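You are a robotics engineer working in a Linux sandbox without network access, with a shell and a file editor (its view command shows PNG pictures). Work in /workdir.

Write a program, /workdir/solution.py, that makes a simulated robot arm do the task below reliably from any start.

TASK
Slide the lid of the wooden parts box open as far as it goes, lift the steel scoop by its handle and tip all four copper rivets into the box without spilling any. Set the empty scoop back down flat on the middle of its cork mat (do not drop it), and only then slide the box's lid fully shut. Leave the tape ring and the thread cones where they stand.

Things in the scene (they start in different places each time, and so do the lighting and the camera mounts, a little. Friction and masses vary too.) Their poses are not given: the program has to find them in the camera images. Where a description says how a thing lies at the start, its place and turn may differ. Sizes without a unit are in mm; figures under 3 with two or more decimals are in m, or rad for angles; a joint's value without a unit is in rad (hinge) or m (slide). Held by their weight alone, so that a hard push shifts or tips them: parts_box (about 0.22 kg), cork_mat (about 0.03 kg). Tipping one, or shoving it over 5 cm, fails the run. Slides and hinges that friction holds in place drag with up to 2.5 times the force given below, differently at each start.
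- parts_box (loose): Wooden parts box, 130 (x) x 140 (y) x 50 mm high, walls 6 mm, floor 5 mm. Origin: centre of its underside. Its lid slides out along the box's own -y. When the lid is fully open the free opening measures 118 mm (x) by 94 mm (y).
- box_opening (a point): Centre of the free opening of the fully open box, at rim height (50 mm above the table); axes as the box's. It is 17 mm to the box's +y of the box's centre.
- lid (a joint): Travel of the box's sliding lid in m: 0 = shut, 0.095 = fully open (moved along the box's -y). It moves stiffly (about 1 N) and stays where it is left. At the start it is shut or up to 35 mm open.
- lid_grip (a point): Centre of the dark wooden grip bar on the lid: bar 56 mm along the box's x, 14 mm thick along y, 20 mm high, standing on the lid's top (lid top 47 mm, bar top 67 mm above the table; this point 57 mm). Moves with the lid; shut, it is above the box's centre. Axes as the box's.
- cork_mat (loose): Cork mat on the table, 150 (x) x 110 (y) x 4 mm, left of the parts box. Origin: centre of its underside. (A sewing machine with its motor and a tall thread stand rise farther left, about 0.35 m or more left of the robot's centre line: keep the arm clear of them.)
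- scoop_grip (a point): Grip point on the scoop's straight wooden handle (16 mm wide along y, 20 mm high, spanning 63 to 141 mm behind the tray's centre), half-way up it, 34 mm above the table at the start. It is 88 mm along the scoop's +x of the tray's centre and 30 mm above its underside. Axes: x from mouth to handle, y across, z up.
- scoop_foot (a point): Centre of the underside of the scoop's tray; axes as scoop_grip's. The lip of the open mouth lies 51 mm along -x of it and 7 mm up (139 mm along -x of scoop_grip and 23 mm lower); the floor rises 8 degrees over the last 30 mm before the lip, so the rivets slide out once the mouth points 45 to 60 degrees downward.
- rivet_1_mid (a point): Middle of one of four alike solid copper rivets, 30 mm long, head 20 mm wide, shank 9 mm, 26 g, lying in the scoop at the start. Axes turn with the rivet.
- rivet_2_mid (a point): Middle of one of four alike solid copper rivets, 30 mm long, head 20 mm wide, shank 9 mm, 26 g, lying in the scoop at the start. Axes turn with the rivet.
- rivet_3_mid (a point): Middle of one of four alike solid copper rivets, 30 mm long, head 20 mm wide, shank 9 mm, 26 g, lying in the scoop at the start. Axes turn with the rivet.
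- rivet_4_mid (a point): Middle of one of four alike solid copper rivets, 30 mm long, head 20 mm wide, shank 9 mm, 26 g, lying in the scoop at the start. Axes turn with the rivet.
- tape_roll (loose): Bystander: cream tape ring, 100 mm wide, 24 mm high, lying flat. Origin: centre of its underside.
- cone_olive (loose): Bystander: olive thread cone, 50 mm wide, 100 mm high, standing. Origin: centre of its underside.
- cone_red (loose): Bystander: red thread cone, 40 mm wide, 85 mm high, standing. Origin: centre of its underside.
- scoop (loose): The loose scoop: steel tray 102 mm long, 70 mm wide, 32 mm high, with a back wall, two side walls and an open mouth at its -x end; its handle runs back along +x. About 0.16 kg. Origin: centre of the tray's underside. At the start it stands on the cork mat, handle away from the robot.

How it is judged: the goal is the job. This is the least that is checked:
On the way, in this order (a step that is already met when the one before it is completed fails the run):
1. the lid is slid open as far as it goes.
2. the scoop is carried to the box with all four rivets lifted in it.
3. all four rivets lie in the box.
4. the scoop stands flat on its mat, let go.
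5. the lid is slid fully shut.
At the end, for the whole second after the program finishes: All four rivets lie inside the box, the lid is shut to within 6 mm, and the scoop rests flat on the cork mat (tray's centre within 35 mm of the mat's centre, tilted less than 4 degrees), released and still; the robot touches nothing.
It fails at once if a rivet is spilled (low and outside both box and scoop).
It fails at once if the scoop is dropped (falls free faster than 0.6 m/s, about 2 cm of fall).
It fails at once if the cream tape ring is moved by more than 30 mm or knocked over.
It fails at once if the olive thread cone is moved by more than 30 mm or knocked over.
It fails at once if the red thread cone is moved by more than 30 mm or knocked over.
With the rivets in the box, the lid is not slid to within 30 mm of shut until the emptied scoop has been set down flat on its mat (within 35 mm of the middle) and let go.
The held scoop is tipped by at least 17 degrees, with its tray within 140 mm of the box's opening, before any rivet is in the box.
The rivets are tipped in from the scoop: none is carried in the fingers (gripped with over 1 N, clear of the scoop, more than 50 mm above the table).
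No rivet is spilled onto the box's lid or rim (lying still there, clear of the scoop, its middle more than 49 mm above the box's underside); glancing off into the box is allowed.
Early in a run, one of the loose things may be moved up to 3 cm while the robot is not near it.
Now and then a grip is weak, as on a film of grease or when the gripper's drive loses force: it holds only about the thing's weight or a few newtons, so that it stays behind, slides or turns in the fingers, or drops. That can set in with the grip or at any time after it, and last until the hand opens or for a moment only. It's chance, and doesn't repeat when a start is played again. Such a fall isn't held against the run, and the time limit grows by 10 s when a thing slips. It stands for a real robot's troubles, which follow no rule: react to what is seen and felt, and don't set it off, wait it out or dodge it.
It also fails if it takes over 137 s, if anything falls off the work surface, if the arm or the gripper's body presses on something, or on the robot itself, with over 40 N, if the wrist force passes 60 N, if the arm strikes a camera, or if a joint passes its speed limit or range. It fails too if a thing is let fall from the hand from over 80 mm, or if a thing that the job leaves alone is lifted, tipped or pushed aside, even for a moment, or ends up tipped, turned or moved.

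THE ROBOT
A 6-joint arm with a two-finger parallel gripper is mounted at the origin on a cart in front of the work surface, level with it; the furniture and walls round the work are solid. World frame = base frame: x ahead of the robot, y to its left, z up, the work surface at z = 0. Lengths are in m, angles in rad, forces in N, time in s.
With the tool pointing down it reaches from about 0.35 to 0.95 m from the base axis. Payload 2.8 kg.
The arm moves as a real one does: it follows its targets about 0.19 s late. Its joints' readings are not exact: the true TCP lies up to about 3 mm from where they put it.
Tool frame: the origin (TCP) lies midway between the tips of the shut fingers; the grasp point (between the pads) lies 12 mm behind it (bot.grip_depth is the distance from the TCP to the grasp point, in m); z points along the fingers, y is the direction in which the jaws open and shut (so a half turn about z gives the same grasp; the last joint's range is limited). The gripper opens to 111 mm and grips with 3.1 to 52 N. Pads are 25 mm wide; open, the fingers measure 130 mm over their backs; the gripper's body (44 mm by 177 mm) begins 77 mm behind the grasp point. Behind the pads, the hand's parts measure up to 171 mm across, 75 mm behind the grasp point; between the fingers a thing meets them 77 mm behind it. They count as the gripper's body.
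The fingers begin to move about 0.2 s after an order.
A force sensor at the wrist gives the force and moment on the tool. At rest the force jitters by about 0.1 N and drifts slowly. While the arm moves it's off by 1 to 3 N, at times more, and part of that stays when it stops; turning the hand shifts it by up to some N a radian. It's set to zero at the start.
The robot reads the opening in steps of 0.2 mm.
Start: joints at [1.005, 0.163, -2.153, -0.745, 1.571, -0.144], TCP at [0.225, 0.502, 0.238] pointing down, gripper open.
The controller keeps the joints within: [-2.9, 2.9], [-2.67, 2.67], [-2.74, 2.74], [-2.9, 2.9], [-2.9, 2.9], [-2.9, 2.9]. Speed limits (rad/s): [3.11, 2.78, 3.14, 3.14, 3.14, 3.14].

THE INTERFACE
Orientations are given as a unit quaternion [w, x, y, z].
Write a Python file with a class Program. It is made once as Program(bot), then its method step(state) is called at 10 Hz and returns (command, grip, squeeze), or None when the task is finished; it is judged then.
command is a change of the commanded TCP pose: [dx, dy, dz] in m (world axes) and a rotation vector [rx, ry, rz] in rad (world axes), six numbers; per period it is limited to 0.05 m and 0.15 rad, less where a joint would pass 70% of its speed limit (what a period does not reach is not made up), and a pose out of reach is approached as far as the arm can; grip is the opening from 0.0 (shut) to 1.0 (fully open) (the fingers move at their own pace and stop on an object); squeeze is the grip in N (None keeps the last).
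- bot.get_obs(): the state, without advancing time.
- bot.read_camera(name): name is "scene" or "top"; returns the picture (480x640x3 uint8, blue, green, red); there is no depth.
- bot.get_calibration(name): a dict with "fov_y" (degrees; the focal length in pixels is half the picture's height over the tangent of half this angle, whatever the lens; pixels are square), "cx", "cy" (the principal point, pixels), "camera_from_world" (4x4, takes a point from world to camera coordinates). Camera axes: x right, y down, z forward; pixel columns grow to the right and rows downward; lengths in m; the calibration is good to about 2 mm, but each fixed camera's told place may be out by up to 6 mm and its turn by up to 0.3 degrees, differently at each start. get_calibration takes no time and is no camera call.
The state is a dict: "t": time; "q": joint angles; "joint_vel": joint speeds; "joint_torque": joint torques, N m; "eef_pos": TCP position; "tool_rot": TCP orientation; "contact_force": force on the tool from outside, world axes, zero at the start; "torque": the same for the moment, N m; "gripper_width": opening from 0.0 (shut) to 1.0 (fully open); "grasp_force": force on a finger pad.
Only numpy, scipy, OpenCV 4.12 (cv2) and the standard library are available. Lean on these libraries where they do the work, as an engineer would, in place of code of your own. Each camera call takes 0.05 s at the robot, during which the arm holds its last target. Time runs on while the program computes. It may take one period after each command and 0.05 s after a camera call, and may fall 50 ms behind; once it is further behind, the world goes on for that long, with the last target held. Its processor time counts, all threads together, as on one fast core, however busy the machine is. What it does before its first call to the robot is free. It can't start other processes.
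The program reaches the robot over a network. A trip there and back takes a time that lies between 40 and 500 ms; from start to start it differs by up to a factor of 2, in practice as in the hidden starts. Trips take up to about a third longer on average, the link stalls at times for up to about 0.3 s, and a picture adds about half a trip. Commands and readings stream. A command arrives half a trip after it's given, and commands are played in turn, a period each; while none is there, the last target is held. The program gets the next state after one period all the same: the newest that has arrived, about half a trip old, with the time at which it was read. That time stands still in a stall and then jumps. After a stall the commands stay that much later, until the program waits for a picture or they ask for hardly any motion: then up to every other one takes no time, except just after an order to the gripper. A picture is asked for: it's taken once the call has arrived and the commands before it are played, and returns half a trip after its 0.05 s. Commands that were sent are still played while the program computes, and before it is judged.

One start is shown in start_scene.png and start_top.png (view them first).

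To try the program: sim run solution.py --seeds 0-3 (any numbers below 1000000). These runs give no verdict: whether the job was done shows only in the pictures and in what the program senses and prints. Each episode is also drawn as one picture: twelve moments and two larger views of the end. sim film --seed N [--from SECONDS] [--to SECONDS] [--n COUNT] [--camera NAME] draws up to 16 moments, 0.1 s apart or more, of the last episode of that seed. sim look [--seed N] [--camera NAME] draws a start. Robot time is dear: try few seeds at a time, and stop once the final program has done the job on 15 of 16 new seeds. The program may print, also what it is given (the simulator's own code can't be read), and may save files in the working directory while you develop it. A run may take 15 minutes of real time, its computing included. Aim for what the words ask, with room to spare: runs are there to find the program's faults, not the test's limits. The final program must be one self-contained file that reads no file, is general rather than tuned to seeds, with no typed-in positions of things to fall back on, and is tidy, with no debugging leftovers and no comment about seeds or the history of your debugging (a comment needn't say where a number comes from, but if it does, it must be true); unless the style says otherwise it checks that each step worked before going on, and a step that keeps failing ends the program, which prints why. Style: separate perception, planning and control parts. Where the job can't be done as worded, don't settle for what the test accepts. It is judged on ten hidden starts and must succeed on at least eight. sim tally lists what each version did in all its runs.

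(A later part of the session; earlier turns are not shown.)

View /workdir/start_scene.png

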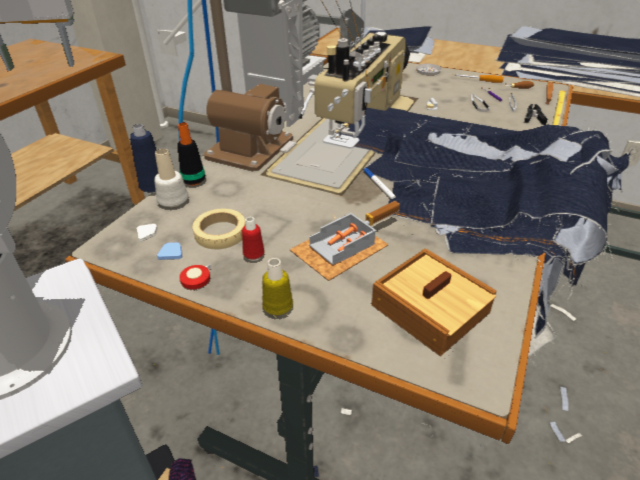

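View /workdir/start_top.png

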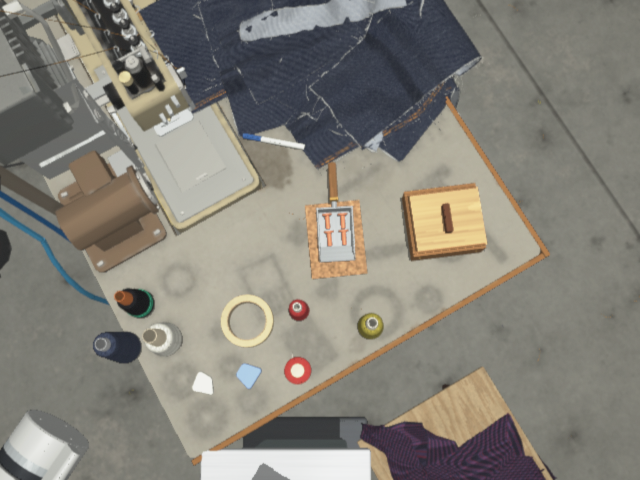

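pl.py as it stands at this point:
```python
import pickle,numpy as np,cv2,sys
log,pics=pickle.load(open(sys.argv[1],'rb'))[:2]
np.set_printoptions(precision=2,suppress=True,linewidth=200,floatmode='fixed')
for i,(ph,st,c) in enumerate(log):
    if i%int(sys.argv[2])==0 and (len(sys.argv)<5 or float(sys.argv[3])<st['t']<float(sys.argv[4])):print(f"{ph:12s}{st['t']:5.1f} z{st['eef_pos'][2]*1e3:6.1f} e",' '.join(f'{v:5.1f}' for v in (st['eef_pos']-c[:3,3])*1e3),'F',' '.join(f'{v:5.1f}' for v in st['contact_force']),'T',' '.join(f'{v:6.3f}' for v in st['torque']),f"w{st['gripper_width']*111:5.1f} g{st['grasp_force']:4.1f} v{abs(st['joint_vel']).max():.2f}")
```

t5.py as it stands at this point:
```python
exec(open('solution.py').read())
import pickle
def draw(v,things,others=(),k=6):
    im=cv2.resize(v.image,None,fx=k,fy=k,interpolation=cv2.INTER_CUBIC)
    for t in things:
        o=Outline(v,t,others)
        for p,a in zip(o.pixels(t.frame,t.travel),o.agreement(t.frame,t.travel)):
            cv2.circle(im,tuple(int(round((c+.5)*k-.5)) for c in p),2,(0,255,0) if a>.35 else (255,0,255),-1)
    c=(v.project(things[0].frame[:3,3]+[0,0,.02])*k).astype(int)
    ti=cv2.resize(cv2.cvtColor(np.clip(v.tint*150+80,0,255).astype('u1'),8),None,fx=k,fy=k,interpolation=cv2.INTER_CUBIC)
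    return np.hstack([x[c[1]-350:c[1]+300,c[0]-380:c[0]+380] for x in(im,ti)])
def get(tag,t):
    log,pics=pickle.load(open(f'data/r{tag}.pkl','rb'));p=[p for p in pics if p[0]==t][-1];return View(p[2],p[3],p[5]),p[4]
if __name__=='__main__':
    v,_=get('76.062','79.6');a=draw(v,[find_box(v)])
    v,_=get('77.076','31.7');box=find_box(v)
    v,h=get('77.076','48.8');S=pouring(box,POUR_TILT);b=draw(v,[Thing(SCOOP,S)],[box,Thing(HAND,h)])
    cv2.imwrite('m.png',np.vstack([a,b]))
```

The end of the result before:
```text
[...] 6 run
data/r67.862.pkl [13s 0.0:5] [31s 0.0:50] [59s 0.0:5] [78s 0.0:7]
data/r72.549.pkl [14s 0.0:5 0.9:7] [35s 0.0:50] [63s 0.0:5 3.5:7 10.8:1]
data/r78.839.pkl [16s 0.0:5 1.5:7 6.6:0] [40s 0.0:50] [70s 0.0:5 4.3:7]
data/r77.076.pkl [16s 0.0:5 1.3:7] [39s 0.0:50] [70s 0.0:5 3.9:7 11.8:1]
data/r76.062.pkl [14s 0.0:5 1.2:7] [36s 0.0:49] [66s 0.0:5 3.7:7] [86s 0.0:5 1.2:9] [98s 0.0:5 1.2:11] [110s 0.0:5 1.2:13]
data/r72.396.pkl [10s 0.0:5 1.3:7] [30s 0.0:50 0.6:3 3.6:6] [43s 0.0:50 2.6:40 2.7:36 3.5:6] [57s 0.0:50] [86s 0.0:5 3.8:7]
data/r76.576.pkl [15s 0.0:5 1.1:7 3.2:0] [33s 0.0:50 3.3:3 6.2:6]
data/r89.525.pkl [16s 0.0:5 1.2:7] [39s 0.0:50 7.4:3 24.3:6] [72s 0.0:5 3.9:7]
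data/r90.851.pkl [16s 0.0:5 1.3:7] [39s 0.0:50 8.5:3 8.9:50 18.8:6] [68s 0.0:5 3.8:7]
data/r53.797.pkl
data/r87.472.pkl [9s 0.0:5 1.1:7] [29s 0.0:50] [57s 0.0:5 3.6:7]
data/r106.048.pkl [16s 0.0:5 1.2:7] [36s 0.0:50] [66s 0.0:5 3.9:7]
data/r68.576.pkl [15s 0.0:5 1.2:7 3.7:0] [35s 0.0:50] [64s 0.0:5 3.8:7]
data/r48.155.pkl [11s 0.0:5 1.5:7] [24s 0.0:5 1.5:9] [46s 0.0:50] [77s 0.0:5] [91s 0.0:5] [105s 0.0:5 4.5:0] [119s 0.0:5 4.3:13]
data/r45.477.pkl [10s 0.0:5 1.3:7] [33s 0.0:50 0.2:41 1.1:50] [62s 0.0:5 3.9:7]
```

```bash
cd /workdir; grep -A9 "seed 100" o.txt | cut -c1-150; grep -A45 "seed 102" o.txt | grep track_box; python3 pl.py data/r48.155.pkl 2 76 80.5;  python3 pl.py data/r48.155.pkl 2 11 14; python3 pl.py data/r48.155.pkl 3 104 108.5; python3 pl.py data/r48.155.pkl 4 119 130; python3 pl.py data/r48.155.pkl 4 31 36; cat > t7.py <<'E'
from t5 import *
log,pics=pickle.load(open('data/r53.797.pkl','rb'))
t=View(*pics[0][2:4]);s=View(*pics[1][2:4]);b=find_box(t);b2=track_box(s,refine([s],b,FLAT));print(b.quality,b2.quality,b.place,b2.place)
cv2.imwrite('m.png',np.vstack([draw(t,[b]),draw(s,[b2]),cv2.resize(np.hstack([t.image,s.image]),(1520,570))]))
E
python3 t7.py
```

View /workdir/m.png

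```text
seed 100: ran (7.84 s, 0.67 s of it while the program computed)
  peaks (forces smoothed over 0.04 s; joint_speed as a share of its limit): {'wrist_N': 0.02, 'joint_speed': 0.0}
  printed:
    tag 53.797
      0.0 track_box 583.6 -257.2 0.0 y-5.8 t0.0 s30.6 q0.95 
      0.0 track_box 583.5 -257.2 0.0 y-5.9 t0.0 s30.6 q0.95 
      0.0 track_box 583.5 -257.2 0.0 y-5.8 t0.0 s30.6 q0.95 
      0.0 track_box 583.5 -257.2 0.0 y-5.8 t0.0 s30.6 q0.95 
      0.0 s: stopped: the box is not seen clearly
seed 101: ran (82.17 s, 1.62 s of it while the program computed)
      0.0 track_box 485.9 -250.3 0.0 y13.9 t0.0 s29.1 q1.00 
      10.9 track_box 466.6 -249.5 0.0 y13.8 t0.0 s28.8 q0.91 
      13.3 track_box 469.5 -262.6 0.0 y13.8 t0.0 s33.2 q0.88 
      24.6 track_box 469.2 -261.8 0.0 y13.9 t0.0 s33.2 q0.89 
      26.8 track_box 469.2 -264.8 0.0 y14.0 t0.0 s41.5 q0.86 
      76.7 track_box 467.7 -264.3 0.0 y14.1 t0.0 s94.8 q0.85 
      79.4 track_box 457.8 -240.3 0.0 y13.8 t0.0 s95.2 q0.88 
      91.0 track_box 457.2 -239.0 0.0 y14.0 t0.0 s94.9 q0.89 
      93.7 track_box 447.5 -215.7 0.0 y13.8 t0.0 s95.5 q0.82 
      105.0 track_box 447.0 -214.4 0.0 y14.0 t0.0 s95.4 q0.84 
      107.8 track_box 441.2 -205.4 0.0 y13.7 t0.0 s80.6 q0.80 
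      118.9 track_box 440.7 -204.2 0.0 y13.9 t0.0 s80.5 q0.82 
      121.7 track_box 436.2 -197.3 0.0 y13.5 t0.0 s64.1 q0.81 
      124.5 track_box 436.0 -194.4 0.0 y13.7 t0.0 s40.0 q0.82 
      127.2 track_box 435.8 -193.7 0.0 y13.9 t0.0 s12.6 q0.84 
      129.7 track_box 436.2 -190.3 0.0 y14.0 t0.0 s0.8 q0.86 
slide.clamp  76.2 z  62.4 e   0.3   0.4   0.4 F  -0.2  -0.2   0.0 T -0.003  0.010  0.003 w 50.0 g 0.0 v0.00
slide.clamp  76.4 z  62.4 e   0.3   0.4   0.4 F  -0.2   0.0   0.1 T  0.001  0.006  0.017 w 36.7 g 0.0 v0.00
slide.clamp  76.6 z  62.4 e   0.3   0.5   0.4 F   0.8   1.3   0.6 T  0.317 -0.153 -0.030 w 13.9 g 5.3 v0.03
shut_.slide  77.7 z  62.5 e   0.3   0.4   1.0 F  -0.2  -0.0   0.8 T  0.022 -0.015 -0.018 w 13.9 g 5.0 v0.00
shut_.slide  77.8 z  62.4 e   0.5  -0.5   1.3 F   0.0   0.1   0.6 T  0.020 -0.010  0.003 w 13.9 g 5.0 v0.00
shut_.slide  78.0 z  62.4 e   1.7  -5.0   1.5 F  -0.1  -0.1   0.7 T  0.035 -0.013 -0.018 w 13.9 g 5.0 v0.00
shut_.slide  78.2 z  62.5 e   3.0 -10.5   1.8 F  -0.2   0.1   0.6 T  0.020 -0.004 -0.018 w 13.9 g 5.0 v0.00
shut_.slide  78.4 z  62.4 e   4.5 -16.0   2.0 F  -0.9   0.7   3.5 T  0.124  0.197 -0.008 w 13.9 g 5.0 v0.02
shut_.slide  78.7 z  62.3 e   5.6 -21.2   2.2 F   1.7  -1.9   8.8 T -0.401 -0.266 -0.034 w 13.9 g 5.0 v0.04
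shut_.slide  78.8 z  60.9 e   4.5 -23.6   1.0 F   1.8  -2.2   8.8 T -0.364 -0.257 -0.019 w 13.9 g 5.0 v0.06
slide.wait   79.0 z  58.7 e   1.1 -20.9  -1.1 F   0.7  -1.9   8.2 T -0.455 -0.191 -0.032 w 13.9 g 5.0 v0.07
slide.wait   79.2 z  56.7 e  -0.9 -15.6  -3.1 F   0.4  -2.0   9.3 T -0.476 -0.157 -0.010 w 13.9 g 5.0 v0.06
slide.relea  79.4 z  56.5 e  -2.3  -9.9  -3.3 F   0.5  -2.4   8.8 T -0.486 -0.101  0.008 w 13.9 g 5.0 v0.07
open_.slide  12.0 z  55.5 e  -0.1   0.8   0.9 F   0.4   0.5   1.4 T -0.026 -0.088 -0.006 w 13.9 g 5.0 v0.00
open_.slide  12.2 z  55.5 e  -0.8   3.6   1.2 F   0.3   0.3   1.3 T  0.003 -0.104 -0.004 w 13.9 g 5.0 v0.00
open_.slide  12.4 z  55.6 e  -2.2   9.2   1.7 F   0.9   0.3   1.2 T -0.003 -0.108 -0.015 w 13.9 g 7.0 v0.00
open_.slide  12.6 z  55.5 e  -3.6  14.7   2.1 F   0.3   0.7   1.8 T  0.090 -0.092 -0.022 w 13.9 g 7.0 v0.00
open_.slide  12.8 z  55.4 e  -3.9  17.2   2.2 F  -2.0   1.8  11.5 T  0.347  0.429  0.016 w 13.9 g 7.0 v0.01
slide.wait   13.0 z  54.8 e  -4.8  15.8   1.6 F   0.3   2.9  11.4 T  0.555 -0.030 -0.028 w 13.9 g 7.0 v0.02
slide.wait   13.2 z  54.8 e  -3.5  10.7   1.6 F  -0.9   2.6   9.7 T  0.483  0.212 -0.012 w 13.9 g 7.0 v0.06
slide.clamp 104.1 z  63.0 e   0.4   0.3   1.0 F  -0.2  -0.0   0.1 T  0.006 -0.011 -0.000 w 50.0 g 0.0 v0.01
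slide.clamp 104.4 z  62.5 e   0.3   0.4   0.5 F   0.1  -0.2   0.3 T -0.019  0.024 -0.012 w 50.0 g 0.0 v0.00
slide.clamp 104.7 z  62.5 e   0.3   0.5   0.5 F  -0.0  -0.1   0.1 T -0.029 -0.017 -0.020 w 22.6 g 0.0 v0.00
shut_.slide 105.0 z  62.4 e   0.2   0.5   0.7 F   0.1  -0.0   1.0 T  0.013 -0.004 -0.004 w 13.9 g 5.0 v0.00
shut_.slide 106.2 z  62.5 e   0.5  -0.5   1.3 F   0.1  -0.3   0.9 T -0.003 -0.013 -0.002 w 13.9 g 5.0 v0.00
shut_.slide 106.4 z  62.5 e   2.3  -7.7   1.7 F   0.0  -0.1   0.9 T  0.004 -0.010 -0.014 w 13.9 g 5.0 v0.00
shut_.slide 106.8 z  62.3 e   4.6 -16.1   2.0 F  -1.9   0.0   5.5 T  0.029  0.289  0.000 w 13.9 g 5.0 v0.02
shut_.slide 107.0 z  62.3 e   6.1 -23.7   2.4 F   1.2  -2.2   7.9 T -0.379 -0.261 -0.020 w 13.9 g 5.0 v0.04
slide.wait  107.4 z  59.9 e   1.5 -20.2   0.1 F   1.0  -2.6   8.8 T -0.505 -0.202  0.008 w 13.9 g 5.0 v0.05
slide.wait  107.7 z  58.0 e  -0.8 -12.4  -1.8 F   1.2  -2.8   8.9 T -0.526 -0.208  0.009 w 13.9 g 5.0 v0.06
shut_.slide 120.3 z  60.3 e   0.9  -2.4   1.5 F  -0.1  -0.2   0.9 T -0.030 -0.014  0.024 w 13.9 g 5.0 v0.00
shut_.slide 120.7 z  60.3 e   3.7 -13.2   2.0 F  -0.4   0.5  -1.2 T  0.064  0.092  0.029 w 13.9 g 5.0 v0.02
shut_.slide 121.0 z  60.2 e   6.0 -23.8   2.5 F   1.6  -1.3   8.1 T -0.336 -0.282 -0.032 w 13.9 g 5.0 v0.04
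slide.wait  121.5 z  58.0 e   1.2 -17.6   0.4 F   1.0  -3.3   8.9 T -0.515 -0.177  0.013 w 13.9 g 5.0 v0.05
shut_.slide 122.7 z  55.9 e  -2.4  -4.0  -1.2 F   0.7  -2.4   9.9 T -0.495 -0.164 -0.015 w 13.9 g 5.0 v0.00
shut_.slide 123.2 z  55.9 e  -1.1  -9.4  -0.6 F   0.9  -2.4  10.1 T -0.493 -0.149 -0.002 w 13.9 g13.0 v0.00
shut_.slide 123.6 z  55.9 e   1.5 -20.3  -0.0 F   0.7  -2.4   7.0 T -0.478 -0.135 -0.004 w 13.9 g13.0 v0.01
shut_.slide 123.9 z  55.9 e   2.9 -25.0   0.4 F  -1.9  -3.5  15.0 T -0.580  0.422  0.065 w 13.9 g13.0 v0.05
slide.wait  124.3 z  55.4 e   1.4 -16.7   0.0 F  -1.9  -3.7  20.6 T -0.630  0.263  0.097 w 13.9 g13.0 v0.05
shut_.slide 125.6 z  54.4 e  -1.3  -4.7  -0.2 F  -0.7  -2.7  21.8 T -0.549  0.034  0.083 w 13.9 g13.0 v0.00
shut_.slide 126.0 z  54.4 e   0.7 -12.9   0.2 F  -0.5  -2.6  21.7 T -0.571  0.024  0.094 w 13.9 g13.0 v0.00
shut_.slide 126.3 z  54.5 e   3.4 -23.7   0.8 F  -0.8  -2.2  15.4 T -0.476  0.125  0.081 w 13.9 g13.0 v0.02
shut_.slide 126.6 z  54.4 e   4.2 -27.5   1.2 F  -3.3  -3.0  20.3 T -0.715  0.636  0.070 w 13.9 g13.0 v0.05
slide.wait  127.1 z  54.0 e   1.6 -15.2   0.8 F  -3.6  -2.9  21.3 T -0.681  0.527  0.099 w 13.9 g13.0 v0.05
shut_.slide 128.4 z  53.7 e  -0.6  -5.8   1.4 F  -2.8  -3.4  20.6 T -0.686  0.520  0.082 w 13.9 g13.0 v0.00
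shut_.slide 128.8 z  53.7 e   1.7 -15.1   2.2 F  -3.0  -3.2  20.3 T -0.662  0.521  0.107 w 13.9 g13.0 v0.00
slide.wait  129.2 z  53.8 e   2.8 -19.2   2.8 F  -0.7  -2.5  12.2 T -0.574  0.145  0.061 w 13.9 g13.0 v0.03
slide.relea 129.7 z  53.8 e   1.0 -10.3   2.8 F  -3.0  -3.0  15.6 T -0.637  0.454  0.048 w 13.9 g13.0 v0.06
reach.settl  31.2 z  65.1 e   0.3   0.3  30.1 F   0.4  -0.1   0.8 T -0.018  0.016  0.009 w  0.4 g 0.0 v0.23
reach.settl  31.6 z  41.5 e  -1.2   1.4   6.5 F   0.8   0.3   0.5 T  0.021  0.000  0.003 w  0.4 g 0.0 v0.14
sprea.wait   32.0 z  35.3 e  -1.2   1.2   0.3 F  -0.2  -0.1  -0.2 T -0.025  0.002  0.007 w  0.4 g 0.0 v0.03
open_.sprea  32.4 z  36.0 e  -0.6   3.7   1.0 F  -0.0  -0.1  -0.1 T -0.004  0.018 -0.000 w  0.4 g 0.0 v0.01
open_.sprea  32.8 z  35.3 e  -2.5  10.6   0.3 F  -0.2   0.4  -0.3 T -0.009  0.000  0.004 w  4.6 g 0.0 v0.00
open_.sprea  33.2 z  36.9 e  -1.0  15.2   1.9 F   0.3   0.6  -1.4 T  0.081  0.008 -0.011 w 27.4 g 2.5 v0.03
open_.sprea  33.6 z  36.7 e  -2.2  14.6   1.7 F   1.1  -0.1   2.7 T -0.094 -0.161  0.022 w 40.5 g 2.9 v0.04
sprea.settl  34.0 z  35.8 e  -1.8   8.8   0.8 F   0.4  -0.5   3.9 T -0.011 -0.095  0.008 w 55.3 g 2.7 v0.04
sprea.settl  34.4 z  35.5 e  -0.4   2.4   0.5 F   0.7  -0.4   2.3 T -0.199 -0.077  0.005 w 69.0 g 3.1 v0.03
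sprea.clamp  34.8 z  35.5 e   0.1   0.4   0.5 F  -0.3  -0.3   2.4 T -0.173  0.055 -0.001 w 73.8 g 2.7 v0.00
sprea.clamp  35.2 z  35.5 e   0.1   0.4   0.5 F  -0.7   0.5   2.4 T -0.065  0.149 -0.026 w 73.8 g 2.4 v0.00
sprea.wait   35.6 z  35.6 e   0.3   0.4   0.6 F  -0.1  -0.2   1.8 T -0.327  0.008 -0.048 w 80.3 g12.0 v0.00
0.6819672131147541 0.946236559139785 [ 0.57376789 -0.26729479] [ 0.58356892 -0.25719434]
```

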